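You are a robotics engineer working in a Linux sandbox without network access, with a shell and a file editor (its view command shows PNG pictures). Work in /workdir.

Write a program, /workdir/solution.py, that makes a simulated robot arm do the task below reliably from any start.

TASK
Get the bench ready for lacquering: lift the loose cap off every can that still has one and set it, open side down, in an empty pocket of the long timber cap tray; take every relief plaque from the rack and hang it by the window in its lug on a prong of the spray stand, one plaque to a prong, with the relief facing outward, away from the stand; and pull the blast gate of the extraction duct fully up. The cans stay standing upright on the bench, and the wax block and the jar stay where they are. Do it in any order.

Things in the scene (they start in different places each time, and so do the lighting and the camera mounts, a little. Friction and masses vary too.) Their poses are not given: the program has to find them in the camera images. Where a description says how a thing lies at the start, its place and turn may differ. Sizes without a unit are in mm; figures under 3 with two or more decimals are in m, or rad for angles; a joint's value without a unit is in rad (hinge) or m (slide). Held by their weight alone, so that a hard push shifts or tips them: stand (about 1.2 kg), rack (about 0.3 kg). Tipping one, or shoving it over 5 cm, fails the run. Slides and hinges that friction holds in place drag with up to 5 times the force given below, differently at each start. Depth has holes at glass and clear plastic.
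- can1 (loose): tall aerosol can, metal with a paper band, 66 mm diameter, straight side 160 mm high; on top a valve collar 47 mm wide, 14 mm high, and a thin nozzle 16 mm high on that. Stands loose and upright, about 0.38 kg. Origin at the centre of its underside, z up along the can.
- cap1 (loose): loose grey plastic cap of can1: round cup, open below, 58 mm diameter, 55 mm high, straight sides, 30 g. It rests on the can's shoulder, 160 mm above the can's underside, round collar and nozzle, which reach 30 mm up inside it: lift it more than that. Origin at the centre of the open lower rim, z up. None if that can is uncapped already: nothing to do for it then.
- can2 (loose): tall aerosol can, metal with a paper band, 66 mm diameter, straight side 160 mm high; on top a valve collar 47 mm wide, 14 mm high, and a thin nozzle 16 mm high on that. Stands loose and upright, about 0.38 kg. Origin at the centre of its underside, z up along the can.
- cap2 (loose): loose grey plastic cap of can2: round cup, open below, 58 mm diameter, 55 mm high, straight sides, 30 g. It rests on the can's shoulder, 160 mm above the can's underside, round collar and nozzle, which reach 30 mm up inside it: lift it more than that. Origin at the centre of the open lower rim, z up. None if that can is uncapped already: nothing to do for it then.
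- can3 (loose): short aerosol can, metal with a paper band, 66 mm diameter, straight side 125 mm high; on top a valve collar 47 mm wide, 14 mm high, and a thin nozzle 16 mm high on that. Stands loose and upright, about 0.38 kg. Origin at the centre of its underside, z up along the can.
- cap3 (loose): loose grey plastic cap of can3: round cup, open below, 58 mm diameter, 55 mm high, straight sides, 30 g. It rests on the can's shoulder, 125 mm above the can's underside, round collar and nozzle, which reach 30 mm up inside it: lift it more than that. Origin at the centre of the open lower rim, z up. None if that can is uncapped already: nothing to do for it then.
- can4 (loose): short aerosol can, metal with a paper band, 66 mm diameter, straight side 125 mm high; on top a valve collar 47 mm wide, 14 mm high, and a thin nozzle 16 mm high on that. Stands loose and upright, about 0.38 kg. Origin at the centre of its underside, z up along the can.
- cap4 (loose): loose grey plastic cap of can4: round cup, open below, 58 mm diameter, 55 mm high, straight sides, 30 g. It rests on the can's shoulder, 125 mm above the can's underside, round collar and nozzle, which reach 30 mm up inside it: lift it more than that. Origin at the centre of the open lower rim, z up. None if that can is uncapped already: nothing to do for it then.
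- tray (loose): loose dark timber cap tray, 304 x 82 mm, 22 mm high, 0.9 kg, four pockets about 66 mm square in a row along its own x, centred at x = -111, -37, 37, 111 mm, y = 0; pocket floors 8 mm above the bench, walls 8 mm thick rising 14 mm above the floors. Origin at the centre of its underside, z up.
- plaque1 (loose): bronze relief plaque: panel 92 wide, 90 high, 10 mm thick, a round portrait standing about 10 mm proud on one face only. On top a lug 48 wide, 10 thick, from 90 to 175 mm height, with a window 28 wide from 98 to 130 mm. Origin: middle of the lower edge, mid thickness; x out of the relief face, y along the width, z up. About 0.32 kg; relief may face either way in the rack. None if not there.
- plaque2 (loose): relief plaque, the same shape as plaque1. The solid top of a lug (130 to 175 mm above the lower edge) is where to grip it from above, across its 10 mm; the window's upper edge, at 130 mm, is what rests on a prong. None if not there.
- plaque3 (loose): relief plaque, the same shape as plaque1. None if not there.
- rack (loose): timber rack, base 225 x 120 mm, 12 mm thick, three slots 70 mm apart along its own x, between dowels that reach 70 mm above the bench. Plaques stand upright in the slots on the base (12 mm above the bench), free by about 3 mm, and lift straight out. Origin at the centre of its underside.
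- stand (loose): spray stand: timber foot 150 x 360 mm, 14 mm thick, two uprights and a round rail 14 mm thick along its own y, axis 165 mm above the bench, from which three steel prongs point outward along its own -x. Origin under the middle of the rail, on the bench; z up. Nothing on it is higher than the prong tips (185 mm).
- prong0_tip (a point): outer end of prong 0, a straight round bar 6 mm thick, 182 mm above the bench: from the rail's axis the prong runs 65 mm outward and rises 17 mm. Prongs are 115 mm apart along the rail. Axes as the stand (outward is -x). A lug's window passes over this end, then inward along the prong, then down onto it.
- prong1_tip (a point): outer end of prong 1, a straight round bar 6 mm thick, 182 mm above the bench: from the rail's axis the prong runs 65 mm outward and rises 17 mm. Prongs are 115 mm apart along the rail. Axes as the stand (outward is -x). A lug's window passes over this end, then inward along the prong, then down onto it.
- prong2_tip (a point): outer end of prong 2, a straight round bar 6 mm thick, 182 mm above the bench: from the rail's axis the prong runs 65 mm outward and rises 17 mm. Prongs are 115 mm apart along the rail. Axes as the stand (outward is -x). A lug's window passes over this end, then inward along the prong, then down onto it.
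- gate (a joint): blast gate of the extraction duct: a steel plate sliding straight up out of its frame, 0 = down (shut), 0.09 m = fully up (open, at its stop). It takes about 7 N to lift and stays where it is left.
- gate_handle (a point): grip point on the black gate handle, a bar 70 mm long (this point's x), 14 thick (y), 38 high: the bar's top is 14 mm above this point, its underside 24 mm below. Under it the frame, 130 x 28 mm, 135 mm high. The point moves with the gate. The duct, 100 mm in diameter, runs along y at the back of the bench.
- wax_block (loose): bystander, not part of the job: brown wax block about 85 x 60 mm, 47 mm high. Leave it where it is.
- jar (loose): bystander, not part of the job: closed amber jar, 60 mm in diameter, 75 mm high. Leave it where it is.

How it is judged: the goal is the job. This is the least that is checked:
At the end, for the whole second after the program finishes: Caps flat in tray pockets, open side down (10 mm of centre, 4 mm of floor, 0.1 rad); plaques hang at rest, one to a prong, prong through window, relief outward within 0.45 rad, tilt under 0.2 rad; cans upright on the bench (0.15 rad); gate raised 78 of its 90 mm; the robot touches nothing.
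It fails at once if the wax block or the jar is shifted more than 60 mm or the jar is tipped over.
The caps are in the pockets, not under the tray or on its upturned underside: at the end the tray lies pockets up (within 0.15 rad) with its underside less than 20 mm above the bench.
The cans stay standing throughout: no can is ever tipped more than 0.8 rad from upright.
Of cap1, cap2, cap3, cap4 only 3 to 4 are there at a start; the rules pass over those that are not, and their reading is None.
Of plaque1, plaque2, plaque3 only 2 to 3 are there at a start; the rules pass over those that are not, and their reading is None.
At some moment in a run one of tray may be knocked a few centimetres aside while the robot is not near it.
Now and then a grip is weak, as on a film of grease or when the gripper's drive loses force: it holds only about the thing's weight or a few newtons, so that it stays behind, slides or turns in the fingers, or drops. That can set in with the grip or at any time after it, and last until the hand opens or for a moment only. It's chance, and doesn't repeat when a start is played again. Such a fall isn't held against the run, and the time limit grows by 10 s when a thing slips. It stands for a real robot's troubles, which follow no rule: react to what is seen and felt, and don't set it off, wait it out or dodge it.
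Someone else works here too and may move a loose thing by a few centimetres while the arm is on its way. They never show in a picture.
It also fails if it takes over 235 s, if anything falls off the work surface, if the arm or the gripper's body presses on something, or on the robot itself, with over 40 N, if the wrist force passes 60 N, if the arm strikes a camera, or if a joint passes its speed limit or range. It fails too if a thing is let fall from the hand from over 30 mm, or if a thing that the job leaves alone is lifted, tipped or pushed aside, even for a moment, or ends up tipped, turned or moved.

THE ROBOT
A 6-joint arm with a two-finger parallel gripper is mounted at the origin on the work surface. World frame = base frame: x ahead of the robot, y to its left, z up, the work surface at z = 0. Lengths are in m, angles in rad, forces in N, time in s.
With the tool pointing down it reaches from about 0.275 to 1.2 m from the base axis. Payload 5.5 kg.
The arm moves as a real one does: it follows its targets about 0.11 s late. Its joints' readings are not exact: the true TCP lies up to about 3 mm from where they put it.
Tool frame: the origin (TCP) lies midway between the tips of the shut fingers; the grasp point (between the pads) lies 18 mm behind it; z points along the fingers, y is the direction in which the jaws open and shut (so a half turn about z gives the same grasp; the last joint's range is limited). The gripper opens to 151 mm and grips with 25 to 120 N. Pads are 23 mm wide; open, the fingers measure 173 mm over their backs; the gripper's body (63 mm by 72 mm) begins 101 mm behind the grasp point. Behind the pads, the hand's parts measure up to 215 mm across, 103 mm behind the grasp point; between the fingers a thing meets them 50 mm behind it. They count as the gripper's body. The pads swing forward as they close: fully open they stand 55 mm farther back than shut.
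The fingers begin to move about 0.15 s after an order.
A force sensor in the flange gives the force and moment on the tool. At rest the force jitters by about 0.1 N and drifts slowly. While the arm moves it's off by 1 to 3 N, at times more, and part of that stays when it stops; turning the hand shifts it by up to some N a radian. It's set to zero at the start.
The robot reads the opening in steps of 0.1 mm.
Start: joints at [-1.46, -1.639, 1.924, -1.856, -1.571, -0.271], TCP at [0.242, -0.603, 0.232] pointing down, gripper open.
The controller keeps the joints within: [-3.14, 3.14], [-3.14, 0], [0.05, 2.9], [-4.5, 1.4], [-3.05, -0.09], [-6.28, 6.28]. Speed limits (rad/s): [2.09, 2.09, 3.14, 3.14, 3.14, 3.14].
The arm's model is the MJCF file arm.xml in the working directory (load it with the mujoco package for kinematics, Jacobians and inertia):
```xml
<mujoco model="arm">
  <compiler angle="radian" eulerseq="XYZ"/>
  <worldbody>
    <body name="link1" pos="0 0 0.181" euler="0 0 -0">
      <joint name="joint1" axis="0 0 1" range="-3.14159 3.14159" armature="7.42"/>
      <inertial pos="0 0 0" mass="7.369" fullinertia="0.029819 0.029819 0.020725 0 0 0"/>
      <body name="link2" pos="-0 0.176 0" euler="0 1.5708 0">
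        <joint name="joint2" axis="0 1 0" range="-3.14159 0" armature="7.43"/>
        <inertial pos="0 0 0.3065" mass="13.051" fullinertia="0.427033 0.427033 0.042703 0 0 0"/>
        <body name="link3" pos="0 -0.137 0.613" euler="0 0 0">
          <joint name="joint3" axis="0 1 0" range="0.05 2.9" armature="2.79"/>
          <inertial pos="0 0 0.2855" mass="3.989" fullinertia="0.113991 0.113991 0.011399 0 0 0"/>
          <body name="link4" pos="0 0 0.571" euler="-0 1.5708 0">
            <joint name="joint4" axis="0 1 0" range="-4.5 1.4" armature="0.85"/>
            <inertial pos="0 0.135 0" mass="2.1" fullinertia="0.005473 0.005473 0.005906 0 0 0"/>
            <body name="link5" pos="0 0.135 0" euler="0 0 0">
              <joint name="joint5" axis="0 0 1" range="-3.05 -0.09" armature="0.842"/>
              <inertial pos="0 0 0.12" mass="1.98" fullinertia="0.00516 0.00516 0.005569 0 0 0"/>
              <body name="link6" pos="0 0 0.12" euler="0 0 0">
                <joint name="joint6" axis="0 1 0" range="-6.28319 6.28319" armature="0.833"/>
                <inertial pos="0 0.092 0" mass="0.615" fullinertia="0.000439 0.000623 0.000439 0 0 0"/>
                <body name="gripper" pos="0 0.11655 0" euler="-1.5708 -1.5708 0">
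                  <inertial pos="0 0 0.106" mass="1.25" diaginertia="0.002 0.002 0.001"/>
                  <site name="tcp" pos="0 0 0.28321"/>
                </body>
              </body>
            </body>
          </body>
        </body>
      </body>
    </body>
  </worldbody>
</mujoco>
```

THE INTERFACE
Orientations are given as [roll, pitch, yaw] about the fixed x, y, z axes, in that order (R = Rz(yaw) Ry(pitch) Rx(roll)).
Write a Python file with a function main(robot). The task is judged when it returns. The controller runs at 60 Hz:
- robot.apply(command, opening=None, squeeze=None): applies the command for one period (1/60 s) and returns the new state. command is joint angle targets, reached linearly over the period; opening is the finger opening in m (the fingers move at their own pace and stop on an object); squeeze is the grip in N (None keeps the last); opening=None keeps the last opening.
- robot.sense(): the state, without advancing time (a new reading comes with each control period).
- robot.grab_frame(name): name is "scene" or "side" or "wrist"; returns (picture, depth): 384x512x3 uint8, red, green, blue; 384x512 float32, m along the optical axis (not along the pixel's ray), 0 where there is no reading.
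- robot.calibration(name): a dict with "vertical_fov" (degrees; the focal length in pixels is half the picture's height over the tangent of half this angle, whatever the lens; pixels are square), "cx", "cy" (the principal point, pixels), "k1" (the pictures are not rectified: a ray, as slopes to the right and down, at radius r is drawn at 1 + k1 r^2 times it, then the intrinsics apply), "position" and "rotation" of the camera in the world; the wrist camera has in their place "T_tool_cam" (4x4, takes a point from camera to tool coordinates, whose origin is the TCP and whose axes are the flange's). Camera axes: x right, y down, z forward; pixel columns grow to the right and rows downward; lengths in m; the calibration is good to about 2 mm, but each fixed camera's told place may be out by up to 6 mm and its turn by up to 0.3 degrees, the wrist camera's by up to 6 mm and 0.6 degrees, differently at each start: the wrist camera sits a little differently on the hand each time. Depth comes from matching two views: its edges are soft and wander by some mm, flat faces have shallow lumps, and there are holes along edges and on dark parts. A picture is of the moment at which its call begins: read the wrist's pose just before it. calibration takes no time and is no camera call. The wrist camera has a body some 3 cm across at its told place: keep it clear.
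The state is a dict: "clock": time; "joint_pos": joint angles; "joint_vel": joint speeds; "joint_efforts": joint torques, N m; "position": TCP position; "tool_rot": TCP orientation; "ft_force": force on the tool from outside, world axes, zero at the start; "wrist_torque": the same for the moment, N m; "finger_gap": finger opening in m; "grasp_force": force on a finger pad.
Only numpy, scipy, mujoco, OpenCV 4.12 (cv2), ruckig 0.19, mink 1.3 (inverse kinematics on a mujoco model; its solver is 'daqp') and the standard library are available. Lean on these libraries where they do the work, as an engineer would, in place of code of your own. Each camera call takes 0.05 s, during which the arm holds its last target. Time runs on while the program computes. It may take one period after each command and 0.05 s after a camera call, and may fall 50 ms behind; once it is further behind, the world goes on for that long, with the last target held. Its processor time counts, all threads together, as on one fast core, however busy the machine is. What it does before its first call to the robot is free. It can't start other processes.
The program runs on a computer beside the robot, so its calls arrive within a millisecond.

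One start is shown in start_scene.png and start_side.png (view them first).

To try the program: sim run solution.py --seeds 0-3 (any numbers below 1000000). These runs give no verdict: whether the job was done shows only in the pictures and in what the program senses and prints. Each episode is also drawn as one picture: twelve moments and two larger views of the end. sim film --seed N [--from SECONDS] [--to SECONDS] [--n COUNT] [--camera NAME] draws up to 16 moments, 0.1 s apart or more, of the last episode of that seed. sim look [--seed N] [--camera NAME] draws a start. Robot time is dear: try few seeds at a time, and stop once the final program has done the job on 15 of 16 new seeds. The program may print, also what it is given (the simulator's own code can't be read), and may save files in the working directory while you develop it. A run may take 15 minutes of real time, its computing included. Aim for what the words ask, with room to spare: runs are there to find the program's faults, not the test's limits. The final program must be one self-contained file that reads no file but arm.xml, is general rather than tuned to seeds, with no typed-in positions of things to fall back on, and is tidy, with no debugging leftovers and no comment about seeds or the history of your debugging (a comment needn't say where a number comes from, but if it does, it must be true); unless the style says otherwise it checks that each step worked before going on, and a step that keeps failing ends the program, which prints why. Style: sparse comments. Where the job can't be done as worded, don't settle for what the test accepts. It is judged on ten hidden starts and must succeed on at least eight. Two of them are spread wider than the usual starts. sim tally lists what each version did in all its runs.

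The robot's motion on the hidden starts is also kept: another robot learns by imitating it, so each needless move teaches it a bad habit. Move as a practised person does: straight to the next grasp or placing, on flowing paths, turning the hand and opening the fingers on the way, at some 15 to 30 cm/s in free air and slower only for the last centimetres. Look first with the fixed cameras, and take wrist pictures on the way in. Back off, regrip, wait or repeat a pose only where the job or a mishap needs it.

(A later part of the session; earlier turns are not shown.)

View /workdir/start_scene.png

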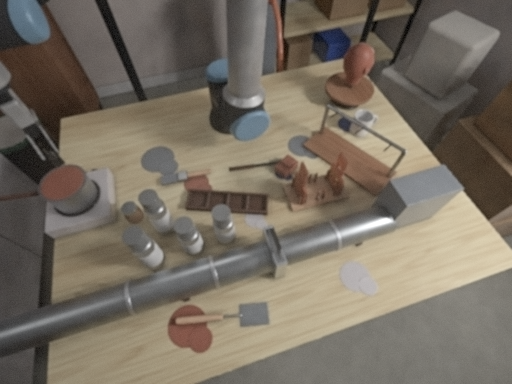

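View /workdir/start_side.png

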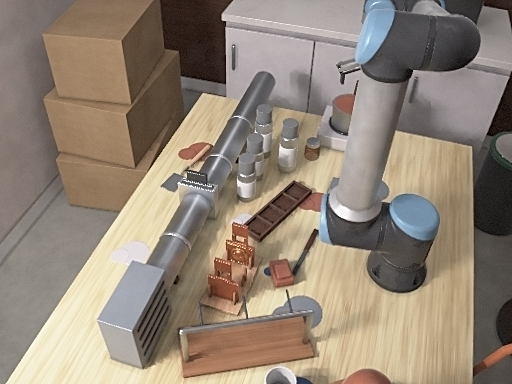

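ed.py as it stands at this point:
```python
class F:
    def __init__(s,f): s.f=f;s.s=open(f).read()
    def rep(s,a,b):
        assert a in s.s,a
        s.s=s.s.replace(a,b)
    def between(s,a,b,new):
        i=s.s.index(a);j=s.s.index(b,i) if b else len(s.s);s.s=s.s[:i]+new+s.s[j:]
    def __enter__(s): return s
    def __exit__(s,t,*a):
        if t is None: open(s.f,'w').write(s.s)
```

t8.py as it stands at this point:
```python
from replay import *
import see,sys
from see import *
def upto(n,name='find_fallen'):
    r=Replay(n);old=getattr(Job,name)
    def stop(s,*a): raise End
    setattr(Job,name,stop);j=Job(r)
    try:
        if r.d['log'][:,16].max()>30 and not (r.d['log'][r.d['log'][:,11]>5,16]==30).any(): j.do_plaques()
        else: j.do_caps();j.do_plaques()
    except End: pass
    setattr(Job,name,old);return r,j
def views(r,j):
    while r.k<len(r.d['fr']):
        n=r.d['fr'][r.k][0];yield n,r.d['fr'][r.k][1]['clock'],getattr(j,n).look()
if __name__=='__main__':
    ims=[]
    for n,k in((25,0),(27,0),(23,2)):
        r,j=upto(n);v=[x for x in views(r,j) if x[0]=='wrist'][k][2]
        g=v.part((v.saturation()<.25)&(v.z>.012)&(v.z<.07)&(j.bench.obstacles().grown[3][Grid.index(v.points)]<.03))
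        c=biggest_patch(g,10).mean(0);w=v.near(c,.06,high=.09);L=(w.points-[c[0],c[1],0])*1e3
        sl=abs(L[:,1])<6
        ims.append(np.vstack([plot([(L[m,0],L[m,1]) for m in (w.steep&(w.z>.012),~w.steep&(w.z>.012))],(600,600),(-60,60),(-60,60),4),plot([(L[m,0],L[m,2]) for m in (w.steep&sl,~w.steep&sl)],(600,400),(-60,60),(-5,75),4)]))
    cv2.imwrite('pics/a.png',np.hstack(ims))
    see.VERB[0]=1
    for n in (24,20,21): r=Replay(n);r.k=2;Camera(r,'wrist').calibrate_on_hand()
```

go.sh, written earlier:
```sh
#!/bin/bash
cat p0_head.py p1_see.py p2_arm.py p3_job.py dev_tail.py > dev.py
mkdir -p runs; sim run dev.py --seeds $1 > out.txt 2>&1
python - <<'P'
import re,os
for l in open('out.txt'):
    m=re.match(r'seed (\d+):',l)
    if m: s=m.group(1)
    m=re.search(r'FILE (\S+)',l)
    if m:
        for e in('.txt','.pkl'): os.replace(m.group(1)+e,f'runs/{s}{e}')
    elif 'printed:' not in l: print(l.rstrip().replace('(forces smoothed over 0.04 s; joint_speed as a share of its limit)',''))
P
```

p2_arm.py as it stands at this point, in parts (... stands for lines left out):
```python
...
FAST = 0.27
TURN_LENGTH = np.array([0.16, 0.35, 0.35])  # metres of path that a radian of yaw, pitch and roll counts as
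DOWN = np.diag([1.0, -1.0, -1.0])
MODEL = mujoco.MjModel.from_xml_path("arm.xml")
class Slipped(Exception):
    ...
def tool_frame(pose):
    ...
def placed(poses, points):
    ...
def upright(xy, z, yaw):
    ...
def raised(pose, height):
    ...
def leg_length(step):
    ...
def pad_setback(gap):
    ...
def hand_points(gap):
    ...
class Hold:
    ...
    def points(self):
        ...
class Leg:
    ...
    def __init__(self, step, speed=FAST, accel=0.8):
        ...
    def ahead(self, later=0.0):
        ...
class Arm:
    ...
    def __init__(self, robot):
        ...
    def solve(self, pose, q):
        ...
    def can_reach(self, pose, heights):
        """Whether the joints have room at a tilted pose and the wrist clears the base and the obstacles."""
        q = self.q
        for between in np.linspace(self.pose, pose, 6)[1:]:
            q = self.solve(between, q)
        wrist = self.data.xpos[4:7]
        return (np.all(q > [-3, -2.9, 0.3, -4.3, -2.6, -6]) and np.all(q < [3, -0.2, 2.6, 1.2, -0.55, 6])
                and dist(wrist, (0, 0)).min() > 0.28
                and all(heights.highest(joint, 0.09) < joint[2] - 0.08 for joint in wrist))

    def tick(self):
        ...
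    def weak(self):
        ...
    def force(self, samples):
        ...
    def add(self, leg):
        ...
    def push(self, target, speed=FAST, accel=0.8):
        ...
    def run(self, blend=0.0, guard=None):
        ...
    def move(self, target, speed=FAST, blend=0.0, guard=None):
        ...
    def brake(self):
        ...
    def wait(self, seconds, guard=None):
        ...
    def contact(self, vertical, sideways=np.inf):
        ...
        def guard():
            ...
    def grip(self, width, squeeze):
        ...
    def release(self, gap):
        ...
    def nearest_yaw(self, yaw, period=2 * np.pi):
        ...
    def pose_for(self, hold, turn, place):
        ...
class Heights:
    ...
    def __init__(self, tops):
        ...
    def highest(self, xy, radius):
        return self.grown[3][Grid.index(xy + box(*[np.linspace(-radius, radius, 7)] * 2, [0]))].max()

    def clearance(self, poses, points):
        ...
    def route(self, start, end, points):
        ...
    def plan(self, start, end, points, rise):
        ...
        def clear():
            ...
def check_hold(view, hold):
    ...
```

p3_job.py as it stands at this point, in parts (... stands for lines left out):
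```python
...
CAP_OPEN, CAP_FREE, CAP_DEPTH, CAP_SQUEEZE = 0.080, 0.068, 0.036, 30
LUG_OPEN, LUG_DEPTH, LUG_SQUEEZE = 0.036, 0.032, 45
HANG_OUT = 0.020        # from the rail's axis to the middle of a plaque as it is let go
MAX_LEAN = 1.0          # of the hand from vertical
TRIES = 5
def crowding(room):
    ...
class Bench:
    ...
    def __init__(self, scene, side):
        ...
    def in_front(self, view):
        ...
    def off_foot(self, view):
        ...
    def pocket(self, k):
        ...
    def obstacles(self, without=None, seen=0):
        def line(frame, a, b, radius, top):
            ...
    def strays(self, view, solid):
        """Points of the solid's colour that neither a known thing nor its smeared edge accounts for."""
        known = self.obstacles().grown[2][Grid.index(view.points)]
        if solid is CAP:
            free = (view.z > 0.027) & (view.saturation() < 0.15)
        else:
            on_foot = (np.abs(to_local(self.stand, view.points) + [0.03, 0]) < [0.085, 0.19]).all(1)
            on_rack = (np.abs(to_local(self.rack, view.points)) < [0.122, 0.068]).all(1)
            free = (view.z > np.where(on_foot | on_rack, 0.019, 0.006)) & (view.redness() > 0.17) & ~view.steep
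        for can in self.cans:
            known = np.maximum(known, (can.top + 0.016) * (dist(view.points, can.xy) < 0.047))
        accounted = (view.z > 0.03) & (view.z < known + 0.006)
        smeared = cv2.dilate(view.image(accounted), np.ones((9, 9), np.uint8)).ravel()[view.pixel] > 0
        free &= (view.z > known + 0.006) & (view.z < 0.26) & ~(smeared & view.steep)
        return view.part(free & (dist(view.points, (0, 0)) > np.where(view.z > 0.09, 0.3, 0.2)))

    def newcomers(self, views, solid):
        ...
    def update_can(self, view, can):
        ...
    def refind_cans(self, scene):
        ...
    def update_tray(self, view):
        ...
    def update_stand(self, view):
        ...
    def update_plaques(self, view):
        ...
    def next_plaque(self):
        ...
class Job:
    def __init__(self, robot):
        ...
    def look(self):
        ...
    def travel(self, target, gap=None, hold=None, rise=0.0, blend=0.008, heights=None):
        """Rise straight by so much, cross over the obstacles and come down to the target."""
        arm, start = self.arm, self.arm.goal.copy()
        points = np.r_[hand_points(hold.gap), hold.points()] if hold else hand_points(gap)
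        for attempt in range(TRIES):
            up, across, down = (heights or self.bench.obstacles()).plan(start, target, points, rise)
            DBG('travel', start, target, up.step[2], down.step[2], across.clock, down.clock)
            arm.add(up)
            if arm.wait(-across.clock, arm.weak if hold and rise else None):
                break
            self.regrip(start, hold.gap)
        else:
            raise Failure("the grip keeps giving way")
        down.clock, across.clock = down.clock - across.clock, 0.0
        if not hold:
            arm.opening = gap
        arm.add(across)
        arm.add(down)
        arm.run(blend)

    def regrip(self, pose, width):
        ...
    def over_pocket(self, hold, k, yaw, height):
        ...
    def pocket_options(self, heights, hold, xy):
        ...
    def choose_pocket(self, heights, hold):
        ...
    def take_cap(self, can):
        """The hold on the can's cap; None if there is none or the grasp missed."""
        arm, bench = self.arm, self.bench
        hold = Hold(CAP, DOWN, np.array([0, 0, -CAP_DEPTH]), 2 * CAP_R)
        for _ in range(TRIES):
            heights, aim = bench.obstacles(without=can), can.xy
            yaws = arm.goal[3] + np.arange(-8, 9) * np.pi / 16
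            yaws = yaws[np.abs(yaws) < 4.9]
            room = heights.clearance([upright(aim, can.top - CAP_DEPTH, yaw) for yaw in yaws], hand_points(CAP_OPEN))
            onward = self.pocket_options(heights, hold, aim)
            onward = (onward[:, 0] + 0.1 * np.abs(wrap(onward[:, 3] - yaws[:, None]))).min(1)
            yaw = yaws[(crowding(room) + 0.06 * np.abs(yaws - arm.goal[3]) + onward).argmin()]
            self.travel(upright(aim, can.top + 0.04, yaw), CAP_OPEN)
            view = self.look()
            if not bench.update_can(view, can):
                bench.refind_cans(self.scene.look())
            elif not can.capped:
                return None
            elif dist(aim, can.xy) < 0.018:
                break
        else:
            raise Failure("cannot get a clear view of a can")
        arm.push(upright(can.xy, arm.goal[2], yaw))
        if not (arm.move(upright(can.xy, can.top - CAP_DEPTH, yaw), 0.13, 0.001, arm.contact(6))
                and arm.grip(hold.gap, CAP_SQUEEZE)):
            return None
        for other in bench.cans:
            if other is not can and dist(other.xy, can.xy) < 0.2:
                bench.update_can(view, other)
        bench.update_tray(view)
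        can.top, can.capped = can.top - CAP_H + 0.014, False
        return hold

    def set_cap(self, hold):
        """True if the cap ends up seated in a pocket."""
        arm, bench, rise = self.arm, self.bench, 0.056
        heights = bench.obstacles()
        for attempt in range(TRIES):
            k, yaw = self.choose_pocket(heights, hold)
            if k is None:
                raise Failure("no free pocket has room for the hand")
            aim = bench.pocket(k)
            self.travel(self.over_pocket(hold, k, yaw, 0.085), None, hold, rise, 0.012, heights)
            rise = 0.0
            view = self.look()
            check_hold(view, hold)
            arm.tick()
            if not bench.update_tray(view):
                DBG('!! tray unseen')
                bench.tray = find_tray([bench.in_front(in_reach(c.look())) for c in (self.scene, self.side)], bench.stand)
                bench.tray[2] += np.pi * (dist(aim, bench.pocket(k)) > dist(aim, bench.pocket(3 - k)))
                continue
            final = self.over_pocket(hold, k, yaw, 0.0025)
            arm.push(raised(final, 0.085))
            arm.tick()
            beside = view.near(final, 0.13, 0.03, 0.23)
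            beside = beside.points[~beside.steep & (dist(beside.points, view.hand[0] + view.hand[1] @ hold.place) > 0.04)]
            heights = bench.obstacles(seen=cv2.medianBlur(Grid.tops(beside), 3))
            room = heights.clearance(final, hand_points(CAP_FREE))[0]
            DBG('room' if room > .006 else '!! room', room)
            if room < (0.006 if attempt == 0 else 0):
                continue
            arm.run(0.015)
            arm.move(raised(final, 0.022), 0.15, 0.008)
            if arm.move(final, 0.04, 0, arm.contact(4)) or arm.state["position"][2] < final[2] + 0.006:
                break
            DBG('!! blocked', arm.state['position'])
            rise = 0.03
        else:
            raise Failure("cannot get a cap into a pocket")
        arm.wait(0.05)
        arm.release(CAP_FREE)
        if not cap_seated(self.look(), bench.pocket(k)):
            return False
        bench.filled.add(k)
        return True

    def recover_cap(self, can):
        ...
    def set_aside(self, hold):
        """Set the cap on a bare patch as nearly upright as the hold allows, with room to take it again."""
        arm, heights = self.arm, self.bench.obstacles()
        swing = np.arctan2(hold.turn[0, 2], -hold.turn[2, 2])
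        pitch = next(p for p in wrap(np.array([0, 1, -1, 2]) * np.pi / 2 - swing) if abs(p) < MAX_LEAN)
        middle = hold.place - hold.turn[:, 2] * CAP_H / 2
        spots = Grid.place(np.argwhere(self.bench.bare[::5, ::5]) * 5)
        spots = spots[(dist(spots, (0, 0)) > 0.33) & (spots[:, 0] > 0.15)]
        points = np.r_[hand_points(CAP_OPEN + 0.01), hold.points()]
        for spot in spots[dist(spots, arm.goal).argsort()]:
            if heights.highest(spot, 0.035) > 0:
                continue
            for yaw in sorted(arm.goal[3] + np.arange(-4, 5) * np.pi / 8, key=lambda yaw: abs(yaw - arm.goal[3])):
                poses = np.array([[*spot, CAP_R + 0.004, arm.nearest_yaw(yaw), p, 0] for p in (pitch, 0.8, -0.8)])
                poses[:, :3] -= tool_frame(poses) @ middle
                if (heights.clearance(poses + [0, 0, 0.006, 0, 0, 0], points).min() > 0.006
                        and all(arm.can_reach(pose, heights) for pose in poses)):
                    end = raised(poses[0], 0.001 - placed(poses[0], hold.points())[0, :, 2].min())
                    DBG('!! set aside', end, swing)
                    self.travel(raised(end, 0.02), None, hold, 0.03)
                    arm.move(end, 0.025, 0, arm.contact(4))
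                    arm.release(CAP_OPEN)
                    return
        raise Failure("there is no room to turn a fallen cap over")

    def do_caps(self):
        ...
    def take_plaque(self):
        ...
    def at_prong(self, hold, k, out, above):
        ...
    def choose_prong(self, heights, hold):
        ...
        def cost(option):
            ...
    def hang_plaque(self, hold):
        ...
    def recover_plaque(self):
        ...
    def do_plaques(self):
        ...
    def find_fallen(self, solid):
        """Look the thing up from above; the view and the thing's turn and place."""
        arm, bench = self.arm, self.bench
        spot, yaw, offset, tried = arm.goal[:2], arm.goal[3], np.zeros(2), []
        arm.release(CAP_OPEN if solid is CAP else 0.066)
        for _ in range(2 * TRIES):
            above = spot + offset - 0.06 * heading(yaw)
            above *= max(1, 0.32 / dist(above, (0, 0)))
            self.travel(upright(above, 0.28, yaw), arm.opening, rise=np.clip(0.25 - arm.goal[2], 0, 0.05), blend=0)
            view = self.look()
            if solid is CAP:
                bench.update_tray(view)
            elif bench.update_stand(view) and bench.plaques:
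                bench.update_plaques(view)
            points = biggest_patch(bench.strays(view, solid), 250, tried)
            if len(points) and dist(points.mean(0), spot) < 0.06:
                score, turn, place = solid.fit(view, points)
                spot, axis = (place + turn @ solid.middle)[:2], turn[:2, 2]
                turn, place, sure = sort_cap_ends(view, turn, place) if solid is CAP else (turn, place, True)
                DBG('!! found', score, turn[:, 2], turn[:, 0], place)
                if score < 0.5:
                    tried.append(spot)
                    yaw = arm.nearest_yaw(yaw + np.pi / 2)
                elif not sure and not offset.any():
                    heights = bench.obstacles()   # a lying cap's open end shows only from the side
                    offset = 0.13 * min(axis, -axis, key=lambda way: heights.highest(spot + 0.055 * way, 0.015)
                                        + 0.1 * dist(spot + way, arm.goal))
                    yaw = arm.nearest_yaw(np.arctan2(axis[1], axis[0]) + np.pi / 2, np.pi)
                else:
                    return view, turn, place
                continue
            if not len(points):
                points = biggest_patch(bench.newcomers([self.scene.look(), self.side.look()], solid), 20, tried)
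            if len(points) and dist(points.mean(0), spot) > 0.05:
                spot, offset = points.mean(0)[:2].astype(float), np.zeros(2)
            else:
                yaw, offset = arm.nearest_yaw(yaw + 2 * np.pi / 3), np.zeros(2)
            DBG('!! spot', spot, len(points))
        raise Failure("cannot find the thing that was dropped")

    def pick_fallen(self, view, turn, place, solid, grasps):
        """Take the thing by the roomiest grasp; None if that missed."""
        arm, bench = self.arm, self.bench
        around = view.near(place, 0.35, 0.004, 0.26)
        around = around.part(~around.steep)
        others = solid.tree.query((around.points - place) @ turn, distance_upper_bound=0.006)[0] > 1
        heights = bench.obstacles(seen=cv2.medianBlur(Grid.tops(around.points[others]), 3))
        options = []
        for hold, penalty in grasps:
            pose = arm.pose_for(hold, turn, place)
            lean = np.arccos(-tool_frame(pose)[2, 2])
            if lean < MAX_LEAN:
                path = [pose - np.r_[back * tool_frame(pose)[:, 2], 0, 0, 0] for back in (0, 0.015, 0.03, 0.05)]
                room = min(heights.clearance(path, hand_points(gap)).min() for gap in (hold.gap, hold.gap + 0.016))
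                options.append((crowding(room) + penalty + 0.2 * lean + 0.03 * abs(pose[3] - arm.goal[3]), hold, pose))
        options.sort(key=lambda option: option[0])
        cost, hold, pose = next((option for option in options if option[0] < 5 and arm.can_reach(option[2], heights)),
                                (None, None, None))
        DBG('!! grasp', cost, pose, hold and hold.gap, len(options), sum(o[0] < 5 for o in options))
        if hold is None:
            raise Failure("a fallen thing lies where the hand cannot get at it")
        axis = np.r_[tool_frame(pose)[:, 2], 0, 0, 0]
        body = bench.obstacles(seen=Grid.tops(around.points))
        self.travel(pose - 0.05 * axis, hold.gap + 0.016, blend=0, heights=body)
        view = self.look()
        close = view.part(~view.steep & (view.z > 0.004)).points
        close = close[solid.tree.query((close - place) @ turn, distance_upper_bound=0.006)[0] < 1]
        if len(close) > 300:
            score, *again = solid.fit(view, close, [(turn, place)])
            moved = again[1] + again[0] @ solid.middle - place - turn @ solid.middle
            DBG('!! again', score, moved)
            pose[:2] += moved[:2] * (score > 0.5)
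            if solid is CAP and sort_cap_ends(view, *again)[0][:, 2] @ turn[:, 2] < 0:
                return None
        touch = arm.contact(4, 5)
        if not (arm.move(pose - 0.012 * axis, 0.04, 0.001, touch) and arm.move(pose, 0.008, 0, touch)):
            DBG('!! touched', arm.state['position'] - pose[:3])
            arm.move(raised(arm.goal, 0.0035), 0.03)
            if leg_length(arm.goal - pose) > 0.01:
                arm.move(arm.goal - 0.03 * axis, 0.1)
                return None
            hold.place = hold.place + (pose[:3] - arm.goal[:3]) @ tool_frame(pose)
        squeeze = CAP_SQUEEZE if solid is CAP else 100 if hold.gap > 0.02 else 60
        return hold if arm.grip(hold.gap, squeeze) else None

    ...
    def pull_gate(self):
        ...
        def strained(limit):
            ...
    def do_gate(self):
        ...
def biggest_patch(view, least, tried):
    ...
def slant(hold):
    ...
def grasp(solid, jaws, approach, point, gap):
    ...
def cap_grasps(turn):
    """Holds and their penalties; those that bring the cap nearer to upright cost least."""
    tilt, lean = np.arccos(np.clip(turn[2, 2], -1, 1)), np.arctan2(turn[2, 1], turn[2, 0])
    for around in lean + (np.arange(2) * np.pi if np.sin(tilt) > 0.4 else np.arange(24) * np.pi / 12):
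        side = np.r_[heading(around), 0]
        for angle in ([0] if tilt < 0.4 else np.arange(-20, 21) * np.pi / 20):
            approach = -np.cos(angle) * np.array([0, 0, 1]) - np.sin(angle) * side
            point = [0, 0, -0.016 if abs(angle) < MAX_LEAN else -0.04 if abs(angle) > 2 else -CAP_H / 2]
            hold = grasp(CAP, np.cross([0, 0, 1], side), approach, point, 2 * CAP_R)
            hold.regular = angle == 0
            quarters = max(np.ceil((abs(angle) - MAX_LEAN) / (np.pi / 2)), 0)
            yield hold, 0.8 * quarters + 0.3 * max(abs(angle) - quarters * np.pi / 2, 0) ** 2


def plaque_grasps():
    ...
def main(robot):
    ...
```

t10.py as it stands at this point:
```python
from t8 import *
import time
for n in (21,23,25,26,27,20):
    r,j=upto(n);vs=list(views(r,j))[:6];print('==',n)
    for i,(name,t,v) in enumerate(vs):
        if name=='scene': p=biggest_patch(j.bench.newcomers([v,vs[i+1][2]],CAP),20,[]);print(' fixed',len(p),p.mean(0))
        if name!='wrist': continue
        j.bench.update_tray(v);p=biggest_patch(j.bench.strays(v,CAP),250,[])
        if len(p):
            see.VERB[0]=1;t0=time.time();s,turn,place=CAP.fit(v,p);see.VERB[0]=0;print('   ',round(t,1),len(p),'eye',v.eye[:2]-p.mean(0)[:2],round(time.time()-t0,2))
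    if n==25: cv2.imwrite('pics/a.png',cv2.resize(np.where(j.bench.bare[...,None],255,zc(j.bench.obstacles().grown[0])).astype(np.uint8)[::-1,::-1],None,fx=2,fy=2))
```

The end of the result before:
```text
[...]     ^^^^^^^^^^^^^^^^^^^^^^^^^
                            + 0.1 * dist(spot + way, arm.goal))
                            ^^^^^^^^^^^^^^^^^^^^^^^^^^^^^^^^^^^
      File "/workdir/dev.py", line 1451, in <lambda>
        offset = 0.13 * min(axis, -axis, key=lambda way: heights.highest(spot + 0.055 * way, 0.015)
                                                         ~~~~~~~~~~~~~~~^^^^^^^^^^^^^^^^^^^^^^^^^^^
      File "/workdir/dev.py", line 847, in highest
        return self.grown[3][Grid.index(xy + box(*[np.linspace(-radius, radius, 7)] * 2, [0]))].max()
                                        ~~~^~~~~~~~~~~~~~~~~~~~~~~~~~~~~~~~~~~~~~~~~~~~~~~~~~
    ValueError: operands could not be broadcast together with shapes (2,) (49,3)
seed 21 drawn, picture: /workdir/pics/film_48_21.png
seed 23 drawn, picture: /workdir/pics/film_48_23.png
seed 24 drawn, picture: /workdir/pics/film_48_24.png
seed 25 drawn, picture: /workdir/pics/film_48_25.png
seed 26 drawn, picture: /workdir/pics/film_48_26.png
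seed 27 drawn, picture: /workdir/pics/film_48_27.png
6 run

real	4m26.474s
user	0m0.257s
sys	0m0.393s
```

```bash
cd /workdir; awk '$1>11' runs/25.txt | cut -c1-200 | head -20; python - <<'E'
from ed import F
with F('p2_arm.py') as f:
    f.rep('Grid.index(xy + box(*[np.linspace(-radius, radius, 7)] * 2, [0]))','Grid.index(xy[:2] + box(*[np.linspace(-radius, radius, 7)] * 2, [0])[:, :2])')
    f.between('        wrist = self.data.xpos[4:7]','    def tick','''        joints = self.data.xpos
        shoulder = joints[2]
        upper_arm = np.r_[np.linspace([0, 0, 0], joints[1], 4), np.linspace(shoulder, joints[3] + 0.78 * (shoulder - joints[1]), 12)]
        hand = np.linspace(joints[6], pose[:3], 6)
        return (np.all(q > [-3, -3, 0.3, -4.3, -2.6, -6]) and np.all(q < [3, -0.2, 2.7, 1.2, -0.55, 6])
                and cKDTree(upper_arm).query(np.r_[joints[5:6], hand])[0].min() > 0.19
                and all(heights.highest(joint, 0.07) < joint[2] - 0.08 for joint in joints[4:7]))

''')
with F('p3_job.py') as f:
    f.rep('''                score, turn, place = solid.fit(view, points)
''','''                if solid is CAP:
                    hollow = view.near(np.mean(np.percentile(points, [2, 98], axis=0), axis=0), 0.02, 0.009, points[:, 2].min())
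                    points = np.r_[points, hollow.points[~hollow.steep]]
                score, turn, place = solid.fit(view, points)
''')
E
sh mk.sh; cat > t10.py <<'E'
from t8 import *
import time
ims=[]
for n in (21,23,24,25,26):
    r,j=upto(n);vs=list(views(r,j));print('==',n)
    for i,(name,t,v) in enumerate(vs):
        if name!='wrist' or v.hand[0][2]<.27: continue
        j.bench.update_tray(v);points=biggest_patch(j.bench.strays(v,CAP),250,[])
        if len(points):
            hollow = v.near(np.mean(np.percentile(points, [2, 98], axis=0), axis=0), 0.02, 0.009, points[:, 2].min())
            points = np.r_[points, hollow.points[~hollow.steep]]
            see.VERB[0]=1;s,turn,place=CAP.fit(v,points);see.VERB[0]=0;last=v,turn,place
    v,turn,place=last
    class S(Exception): pass
    def tr(*a,**k): raise S
    j.travel=tr;see.VERB[0]=1
    try: j.pick_fallen(v,turn,place,CAP,cap_grasps(turn))
    except (S,Failure) as e: print(e)
    see.VERB[0]=0
    im=np.zeros((384*512,3),np.uint8);im[v.pixel]=v.colour[:,::-1];ims.append(im.reshape(384,512,3))
cv2.imwrite('pics/a.png',np.hstack(ims[:4]))
E
OMP_NUM_THREADS=1 python t10.py
```

View /workdir/pics/a.png

```text
11.09 tray [ 0.4386 -0.1445  1.5638] 0.9399
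11.09 solid 261 [(0.53, array([-0.24,  0.13, -0.96]), array([-0.6, -0.8,  0.1])), (0.51, array([ 0.02, -0.31, -0.95]), array([ 1. , -0.1,  0. ])), (0.5, array([-0.3 , -0.19, -0.93]), array([ 0.6, -0.8
11.09 !! found 0.5333 [-0.2375  0.1321 -0.9623] [-0.649  -0.7587  0.056 ] [ 0.424  -0.3881  0.0017]
11.09 !! grasp 1.1935 [ 0.4406 -0.3837  0.0201  0.3984 -0.4732  0.2676] 0.0580 328 55
11.09 travel [ 0.3987 -0.4398  0.28    1.0413  0.      0.    ] [ 0.4255 -0.4044  0.063   0.3984 -0.4732  0.2676] 0.0000 0.0000 -0.0075 -0.8320
13.24 solid 489 [(0.62, array([-0.02,  0.02, -1.  ]), array([-0.7, -0.7,  0. ]))] [ 0.428  -0.3898  0.0002]
13.24 !! again 0.6153 [-0.0012  0.0011 -0.0007]
16.23 grip 0.0628 29.3298
16.50 travel [ 0.4394 -0.3826  0.0201  0.3984 -0.4732  0.2676] [ 0.3841 -0.4059  0.28    0.3984  0.      0.    ] 0.0500 0.0000 -0.2775 -1.0902
18.43 tray [ 0.4368 -0.1449  1.5687] 0.9225
18.43 solid 255 [(0.54, array([-0.24, -0.23, -0.94]), array([ 0.6, -0.8,  0. ])), (0.52, array([-0.06, -0.26, -0.96]), array([ 1. , -0.1, -0. ])), (0.5, array([-0.05,  0.01, -1.  ]), array([ 1. , -0. 
18.43 !! found 0.5381 [-0.2438 -0.2308 -0.942 ] [ 0.6249 -0.7801  0.0294] [ 0.4236 -0.3992 -0.0001]
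18.43 !! grasp 1.0820 [ 0.4432 -0.3865  0.0166  0.5531 -0.452  -0.0967] 0.0580 328 103
18.43 travel [ 0.3841 -0.4059  0.28    0.3984  0.      0.    ] [ 0.4222 -0.3938  0.0614  0.5531 -0.452  -0.0967] 0.0000 -0.0006 -0.0075 -0.8326
20.57 solid 484 [(0.35, array([-0., -0., -1.]), array([ 0.6, -0.8,  0. ]))] [ 0.4283 -0.3944 -0.    ]
20.57 !! again 0.3545 [-0.001  -0.0006  0.0014]
23.57 grip 0.0592 29.0924
== 21
solid 388 [(0.6, array([-0.01,  0.  , -1.  ]), array([ 0.7, -0.8, -0. ])), (0.57, array([ 0.02,  0.02, -1.  ]), array([-0.1,  1. ,  0. ])), (0.57, array([ 0.  ,  0.03, -1.  ]), array([-0.8,  0.6,  0. ]))] [ 0.6133 -0.2532 -0.0003]
!! grasp None None None 336 0
a fallen thing lies where the hand cannot get at it
== 23
solid 429 [(0.8, array([ 0.33, -0.01, -0.94]), array([ 0.9, -0. ,  0.3])), (0.8, array([ 0.33, -0.01, -0.94]), array([ 0.9, -0. ,  0.3])), (0.79, array([ 0.37, -0.  , -0.93]), array([-0.1,  1. , -0. ]))] [ 0.4475 -0.1961  0.0168]
solid 418 [(0.8, array([ 0.32, -0.01, -0.95]), array([0.9, 0. , 0.3])), (0.78, array([ 0.33, -0.02, -0.94]), array([0.9, 0. , 0.3])), (0.78, array([ 0.33, -0.01, -0.94]), array([-0.,  1., -0.]))] [ 0.4449 -0.196   0.0166]
!! grasp 1.1412368775279882 [ 0.4257 -0.1921  0.0323 -0.2413  0.3139  0.0866] 0.058 328 179

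== 24
solid 364 [(0.57, array([-0.04, -0.01, -1.  ]), array([-0., -1.,  0.])), (0.56, array([-0.04, -0.01, -1.  ]), array([-0.7, -0.7,  0. ])), (0.55, array([-0.02,  0.02, -1.  ]), array([-1. , -0.1,  0. ]))] [ 0.583  -0.2021 -0.0004]
solid 379 [(0.59, array([-0.03, -0.02, -1.  ]), array([ 0.1, -1. ,  0. ])), (0.56, array([-0.03, -0.01, -1.  ]), array([ 1.,  0., -0.])), (0.56, array([-0.03, -0.01, -1.  ]), array([ 0.7, -0.7, -0. ]))] [ 0.5823 -0.2055 -0.0005]
!! grasp None None None 336 0
a fallen thing lies where the hand cannot get at it
== 25
solid 392 [(0.78, array([-0.02, -0.02, -1.  ]), array([ 0.7,  0.7, -0. ])), (0.77, array([-0.02, -0.02, -1.  ]), array([ 1.,  0., -0.])), (0.77, array([-0.02, -0.02, -1.  ]), array([ 0.7, -0.7,  0. ]))] [ 0.4306 -0.3936  0.0001]
solid 413 [(0.55, array([-0.01,  0.04, -1.  ]), array([-1., -0.,  0.])), (0.54, array([ 0.  , -0.01, -1.  ]), array([ 1., -0.,  0.])), (0.53, array([-0.  , -0.01, -1.  ]), array([ 0.6, -0.8,  0. ]))] [ 0.4305 -0.3859  0.0002]
solid 427 [(0.58, array([ 0.01,  0.  , -1.  ]), array([0.1, 1. , 0. ])), (0.58, array([-0.01, -0.01, -1.  ]), array([-0.7, -0.7,  0. ])), (0.58, array([-0.02, -0.04, -1.  ]), array([ 0.7, -0.7,  0. ]))] [ 0.4336 -0.3927  0.0002]
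solid 419 [(0.62, array([-0.02,  0.01, -1.  ]), array([ 1.,  0., -0.])), (0.6, array([-0.02,  0.02, -1.  ]), array([-1. , -0.1,  0. ])), (0.59, array([-0.02,  0.  , -1.  ]), array([ 1. , -0.1, -0. ]))] [ 0.4296 -0.3915  0.0004]
!! grasp 1.181895873008355 [ 0.441  -0.3792  0.0237  0.8339 -0.7792  0.0312] 0.058 336 59

== 26
solid 407 [(0.89, array([-0.02, -0.  ,  1.  ]), array([1., 0., 0.])), (0.58, array([ 0.73, -0.68,  0.  ]), array([0.7, 0.7, 0.1])), (0.55, array([-0.03, -0.01,  1.  ]), array([1., 0., 0.]))] [ 0.132  -0.2993  0.055 ]
solid 419 [(0.85, array([-0.01,  0.02,  1.  ]), array([1., 0., 0.])), (0.51, array([-0.01, -1.  ,  0.02]), array([ 1., -0.,  0.])), (0.49, array([ 0.01,  1.  , -0.04]), array([-1.,  0., -0.]))] [ 0.1335 -0.3009  0.0548]
!! grasp 0.007069233745911468 [ 0.134  -0.3017  0.0153 -1.2947 -0.0227  0.0061] 0.058 24 24
```

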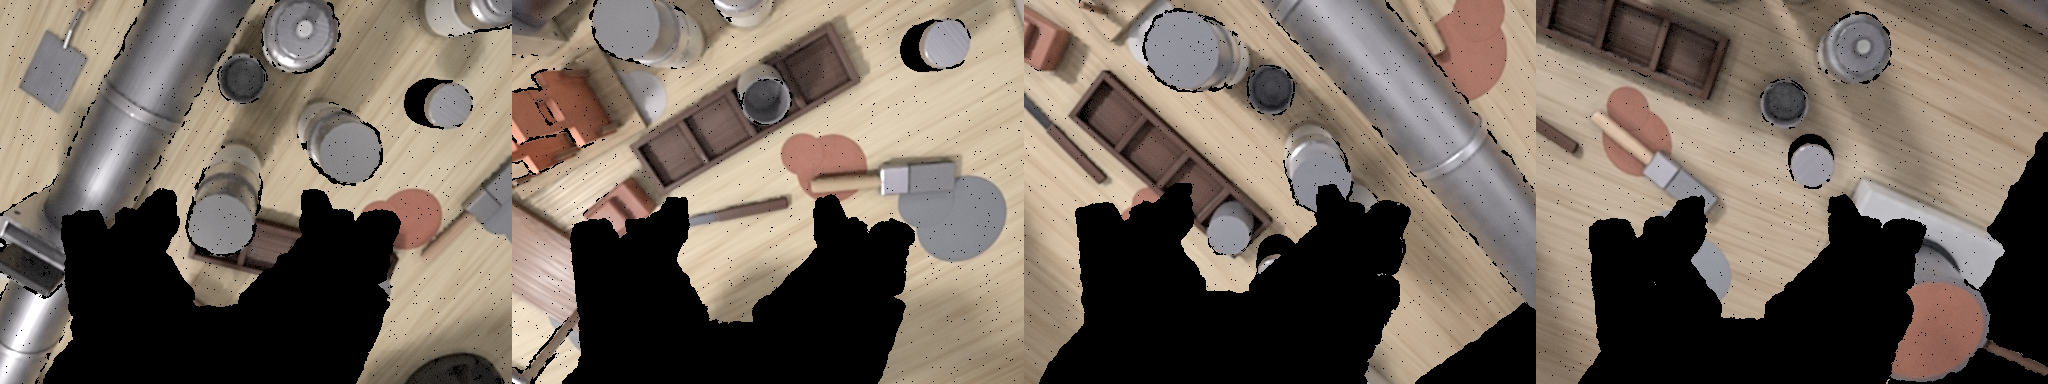

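```bash
cd /workdir; python - <<'E'
from ed import F
with F('p3_job.py') as f:
    f.rep('''            yield hold, 0.8 * quarters + 0.3 * max(abs(angle) - quarters * np.pi / 2, 0) ** 2
''','''            yield hold, 0.8 * quarters + 0.3 * max(abs(angle) - quarters * np.pi / 2, 0) ** 2
        for sign in (1, -1) if tilt > 2.7 else ():    # pinching the wall gets it out of a tight spot
            yield grasp(CAP, sign * side, [0, 0, 1], 0.0265 * side - [0, 0, 0.05], 0.006), 2.0
''')
    f.rep('''                    arm.release(CAP_OPEN)
                    return''','''                    arm.release(hold.gap + 0.016)
                    return''')
    f.rep('''        arm.release(CAP_OPEN if solid is CAP else 0.066)
''','')
    f.rep("self.travel(upright(above, 0.28, yaw), arm.opening, rise=","self.travel(upright(above, 0.28, yaw), arm.opening, rise=")
    f.rep('''                bench.update_tray(view)
            elif''','''                bench.update_tray(view)
                for can in bench.cans:
                    bench.update_can(view, can)
            elif''')
    f.rep('if score < 0.5:','if score < 0.45:')
    f.rep('(score > 0.5)','(score > 0.45)')
    f.rep('''        if not hold:
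            arm.opening = gap
''','''        if not hold:
            arm.opening = gap
''')
    f.rep('''self.travel(upright(above, 0.28, yaw), arm.opening, rise=''','''self.travel(upright(above, 0.28, yaw), 0.03, rise=''')
    f.rep('''        points = np.r_[hand_points(hold.gap), hold.points()] if hold else hand_points(gap)''','''        points = np.r_[hand_points(hold.gap), hold.points()] if hold else hand_points(max(gap, min(arm.opening, CAP_OPEN)))''')
with F('p2_arm.py') as f:
    f.between('        shoulder = joints[2]','        hand = np.lin','''        elbow = joints[3] + 0.78 * (joints[2] - joints[1])
        upper_arm = np.r_[np.linspace([0, 0, 0], joints[1], 4), np.linspace(joints[2], elbow, 12)]
''')
E
cat > plinj.txt <<'E'
INJECT={45:(0.7,2.6)}
Job.do_caps=Job.do_gate=lambda s:None
_u=Job.take_plaque
def _t(s):
    if len(s.bench.hung)>=_R.plan[45][0]: raise Failure('TEST OK')
    return _u(s)
Job.take_plaque=_t
E
time ./go.sh 21,24,25,27 "$(cat capinj.txt)" | grep -v "weak o"; time ./go.sh 30-37 "$(cat plinj.txt)" | grep -v "weak o"
```

```text
seed 21: ran (19.07 s, 3.35 s of it while the program computed)
  peaks : {'wrist_N': 6.33, 'joint_speed': 0.42}
    6.78 !! hold -0.0020 -0.0051 0.0001
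    11.72 !! INJECT at 12.5555
    13.18 !! slipped [ 0.5131 -0.1813  0.2589]
    14.19 !! spot [ 0.6212 -0.1773] 265
    15.41 !! found 0.9304 [ 0.9831 -0.1832  0.0004] [0.1822 0.9781 0.1007] [ 0.6435 -0.1842  0.0283]
    17.09 !! ends -0.1288 -0.0562
    17.09 !! found 0.9539 [-0.9841  0.176  -0.023 ] [-0.1758 -0.9844 -0.0112] [ 0.5925 -0.1731  0.0275]
    17.09 !! grasp None None None 26 0
    Stopped: a fallen thing lies where the hand cannot get at it
seed 24: ran (33.86 s, 5.88 s of it while the program computed)
  peaks : {'wrist_N': 21.99, 'joint_speed': 0.57}; upsets: ['tray was moved 35 mm at 6.6 s']
    4.27 !! regrip
    5.27 !! INJECT at 6.2996
    6.92 !! slipped [ 0.4487 -0.2896  0.1674]
    8.35 !! spot [ 0.4203 -0.1474] 717
    9.64 !! found 0.6900 [ 0.0012  0.0287 -0.9996] [-0.6612  0.75    0.0208] [ 0.4112 -0.149   0.0075]
    9.64 !! grasp 1.1109 [ 0.4104 -0.1687  0.0331 -1.6112 -0.9138  0.    ] 0.0580 384 331
    12.65 !! again 0.5200 [-0.0001  0.0008  0.0006]
    15.60 !! set aside [ 0.3209 -0.1591  0.0102 -2.3966  0.6283  0.    ] -2.1991
    21.15 !! found 0.9449 [-0.729  -0.6844  0.0105] [ 0.6845 -0.729   0.0076] [ 0.294  -0.1753  0.0287]
    23.23 !! spot [ 0.1759 -0.6383] 2443
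    25.32 !! ends 0.1203 -0.0271
    25.32 !! found 0.1859 [0.1429 0.9868 0.0764] [-0.9884  0.1383  0.0632] [ 0.1899 -0.6721  0.0401]
    27.27 !! found 0.1858 [-0.6704 -0.7419  0.0129] [ 0.6964 -0.6231  0.3561] [ 0.1818 -0.737   0.0381]
    29.23 !! spot [ 0.1786 -0.6253] 1058
    30.25 !! found 0.5889 [-0.1059  0.9937 -0.0357] [-0.9803 -0.1103 -0.164 ] [ 0.1789 -0.5929  0.0346]
    31.85 !! ends 0.1551 -0.0221
    31.85 !! found 0.5154 [0.015  0.9968 0.0791] [-0.9782  0.031  -0.2052] [ 0.1834 -0.5957  0.0401]
    31.85 !! grasp None None None 24 0
    Stopped: a fallen thing lies where the hand cannot get at it
seed 25: ran (11.67 s, 2.26 s of it while the program computed)
  peaks : {'wrist_N': 4.22, 'joint_speed': 0.41}
    4.00 !! INJECT at 4.9393
    5.57 !! slipped [ 0.4691 -0.2364  0.2119]
    6.98 !! spot [ 0.4851 -0.3524] 174
    8.30 !! found 0.9229 [-0.7061 -0.7081  0.0085] [ 0.7081 -0.7061  0.0001] [ 0.4697 -0.3818  0.0284]
    9.93 !! ends -0.1352 0.0210
    9.93 !! found 0.8653 [0.6851 0.7279 0.0279] [-0.7265  0.6855 -0.0466] [ 0.5074 -0.345   0.0287]
    9.93 !! grasp None None None 26 0
    Stopped: a fallen thing lies where the hand cannot get at it
seed 27: ran (21.14 s, 2.46 s of it while the program computed)
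  peaks : {'wrist_N': 6.55, 'joint_speed': 0.24}; upsets: ['tray was moved 32 mm at 6.0 s']
    12.05 !! INJECT at 13.5638
    12.36 !! regrip
    13.74 !! regrip
    17.56 !! room 0.0040
    Stopped: TEST OK
seed 21 drawn, picture: /workdir/pics/film_52_21.png
seed 24 drawn, picture: /workdir/pics/film_52_24.png
seed 25 drawn, picture: /workdir/pics/film_52_25.png
seed 27 drawn, picture: /workdir/pics/film_52_27.png
4 run
seed 30: ran (13.36 s, 2.61 s of it while the program computed)
  peaks : {'wrist_N': 5.9, 'joint_speed': 0.56}
    6.58 !! INJECT at 8.5034
    9.28 !! slipped [0.496  0.2219 0.2261]
    10.57 !! spot [0.4592 0.1515] 4800
    11.47 !! found 0.8893 [-0.9079 -0.3853  0.1652] [ 0.0807 -0.5474 -0.833 ] [0.3456 0.1017 0.0569]
    11.47 !! grasp None None None 66 66
    Stopped: a fallen thing lies where the hand cannot get at it
seed 31: ran (31.12 s, 3.09 s of it while the program computed)
  peaks : {'wrist_N': 6.42, 'joint_speed': 0.64}
    6.27 !! INJECT at 7.3421
    6.53 !! regrip
    7.62 !! slipped [0.5578 0.0571 0.155 ]
    9.03 !! spot [0.5578 0.0571] 0
    11.00 !! spot [ 0.2676 -0.0666] 682
    12.75 !! found 0.1563 [ 0.8489 -0.5284 -0.0123] [ 0.0063 -0.0132  0.9999] [ 0.3477 -0.1304  0.0031]
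    14.53 !! found 0.1642 [-0.8457  0.5334  0.0183] [ 0.0147 -0.011   0.9998] [ 0.177  -0.0249  0.0061]
    18.33 !! spot [ 0.2624 -0.0788] 0
    20.47 !! spot [ 0.2624 -0.0788] 0
    22.38 !! spot [ 0.2624 -0.0788] 0
    25.65 !! spot [ 0.2624 -0.0788] 0
    27.62 !! spot [ 0.2624 -0.0788] 0
    29.77 !! spot [ 0.2624 -0.0788] 0
    Stopped: cannot find the thing that was dropped
seed 32: ran (34.04 s, 4.76 s of it while the program computed)
  peaks : {'wrist_N': 7.71, 'joint_speed': 0.64}; upsets: ['tray knocked at 21.0 s']
    14.08 !! INJECT at 14.8342
    15.48 !! slipped [0.5078 0.2282 0.2393]
    16.73 !! found 0.2828 [ 0.9791  0.029  -0.2011] [-0.0137  0.9969  0.077 ] [0.6175 0.1853 0.052 ]
    18.48 !! found -0.2478 [-0.9904 -0.0094  0.1376] [-0.0108  0.9999 -0.0088] [0.4284 0.189  0.0948]
    20.52 !! spot [0.3709 0.1036] 294
    21.85 !! spot [ 0.3224 -0.0553] 1729
    23.05 !! spot [ 0.4278 -0.0751] 3401
    24.05 !! found 0.0258 [ 0.1466  0.9892 -0.0079] [0.0055 0.0071 1.    ] [0.461  0.0261 0.0025]
    25.89 !! found -0.2422 [ 0.5431 -0.8388 -0.0387] [ 0.0226  0.0606 -0.9979] [ 0.5286 -0.1706  0.0096]
    29.75 !! found 0.2258 [ 0.8751 -0.4835 -0.0219] [-0.0299 -0.0993  0.9946] [ 0.564  -0.1199  0.002 ]
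    31.57 !! spot [ 0.5567 -0.0995] 1077
    32.49 !! found -0.1831 [-0.5793  0.813   0.0578] [-0.0308 -0.0927  0.9952] [ 0.497  -0.0155  0.0192]
    Stopped: cannot find the thing that was dropped
seed 33: ran (26.1 s, 4.38 s of it while the program computed)
  peaks : {'wrist_N': 6.51, 'joint_speed': 0.6}; upsets: ['tray knocked at 9.5 s']
    6.99 !! INJECT at 7.7632
    8.41 !! slipped [0.5063 0.1384 0.2392]
    9.56 !! spot [ 0.2965 -0.0468] 693
    11.06 !! spot [0.5335 0.0873] 1282
    12.47 !! spot [ 0.2989 -0.0557] 799
    14.09 !! spot [0.5291 0.087 ] 1410
    15.53 !! found -0.0479 [-0.9667  0.0678 -0.2467] [ 0.0776  0.9965 -0.0301] [0.4677 0.1028 0.0875]
    17.68 !! spot [ 0.4407 -0.2436] 3010
    19.70 !! found 0.3770 [-0.4957 -0.8684  0.0103] [-0.0096  0.0173  0.9998] [ 0.3904 -0.3338  0.0038]
    21.63 !! found 0.0585 [-0.7003 -0.7138 -0.0053] [ 0.0196 -0.0118 -0.9997] [ 0.3924 -0.3056  0.0032]
    23.42 !! spot [ 0.5021 -0.1422] 1542
    24.44 !! found -0.0001 [-0.1816 -0.9829  0.0291] [-0.0748  0.0434  0.9963] [ 0.4776 -0.2436  0.0162]
    Stopped: cannot find the thing that was dropped
seed 34: ran (30.94 s, 3.91 s of it while the program computed)
  peaks : {'wrist_N': 6.54, 'joint_speed': 0.6}
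    6.80 !! INJECT at 7.7762
    8.42 !! slipped [0.5122 0.174  0.2389]
    9.62 !! spot [0.5049 0.1899] 0
    11.63 !! spot [0.5049 0.1899] 0
    13.75 !! spot [0.5049 0.1899] 0
    16.92 !! spot [0.5049 0.1899] 0
    18.90 !! spot [0.5049 0.1899] 0
    20.83 !! spot [0.4288 0.0977] 254
    21.87 !! spot [ 0.2733 -0.0642] 765
    23.48 !! found 0.2051 [-0.9036  0.428  -0.0195] [-0.0165  0.0109  0.9998] [ 0.1792 -0.0293  0.0024]
    25.63 !! found 0.1714 [-0.8995  0.4368  0.007 ] [ 0.0052 -0.0053  1.    ] [ 0.1783 -0.0303  0.0053]
    29.51 !! spot [0.3842 0.0929] 21
    Stopped: cannot find the thing that was dropped
seed 35: ran (26.54 s, 1.12 s of it while the program computed)
  peaks : {'wrist_N': 21.05, 'joint_speed': 0.59}; upsets: ['tray was moved 22 mm at 2.4 s']
    13.47 !! INJECT at 16.0394
    16.27 !! blocked [0.3748 0.2052 0.2041]
    17.68 !! hold unseen
    18.41 !! blocked [0.3928 0.1739 0.2089]
    19.43 !! hold unseen
    20.36 !! blocked [0.3869 0.1808 0.2087]
    21.46 !! hold unseen
    22.49 !! blocked [0.3802 0.1874 0.2087]
    23.64 !! hold unseen
    24.77 !! blocked [0.3754 0.1943 0.2088]
    Stopped: cannot thread a plaque onto a prong
seed 36: ran (18.28 s, 1.05 s of it while the program computed)
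  peaks : {'wrist_N': 7.37, 'joint_speed': 0.57}
    12.08 !! INJECT at 13.5846
    14.23 !! slipped [0.4323 0.1381 0.2367]
    15.40 !! spot [0.4973 0.0275] 3407
    16.52 !! found 0.7231 [ 0.181  -0.9812  0.0674] [ 0.9292  0.1481 -0.3387] [ 0.5224 -0.0924  0.0557]
    16.52 !! grasp None None None 66 0
    Stopped: a fallen thing lies where the hand cannot get at it
seed 37: ran (19.26 s, 2.06 s of it while the program computed)
  peaks : {'wrist_N': 7.56, 'joint_speed': 0.57}
    14.91 !! INJECT at 17.4978
    Done: 0 caps in the tray, 2 plaques hung, gate up.
seed 30 drawn, picture: /workdir/pics/film_60_30.png
seed 31 drawn, picture: /workdir/pics/film_60_31.png
seed 32 drawn, picture: /workdir/pics/film_60_32.png
seed 33 drawn, picture: /workdir/pics/film_60_33.png
seed 34 drawn, picture: /workdir/pics/film_60_34.png
seed 35 drawn, picture: /workdir/pics/film_60_35.png
seed 36 drawn, picture: /workdir/pics/film_60_36.png
seed 37 drawn, picture: /workdir/pics/film_60_37.png
8 run

real	4m28.206s
user	0m0.224s
sys	0m0.182s

real	5m1.306s
user	0m0.155s
sys	0m0.094s
```

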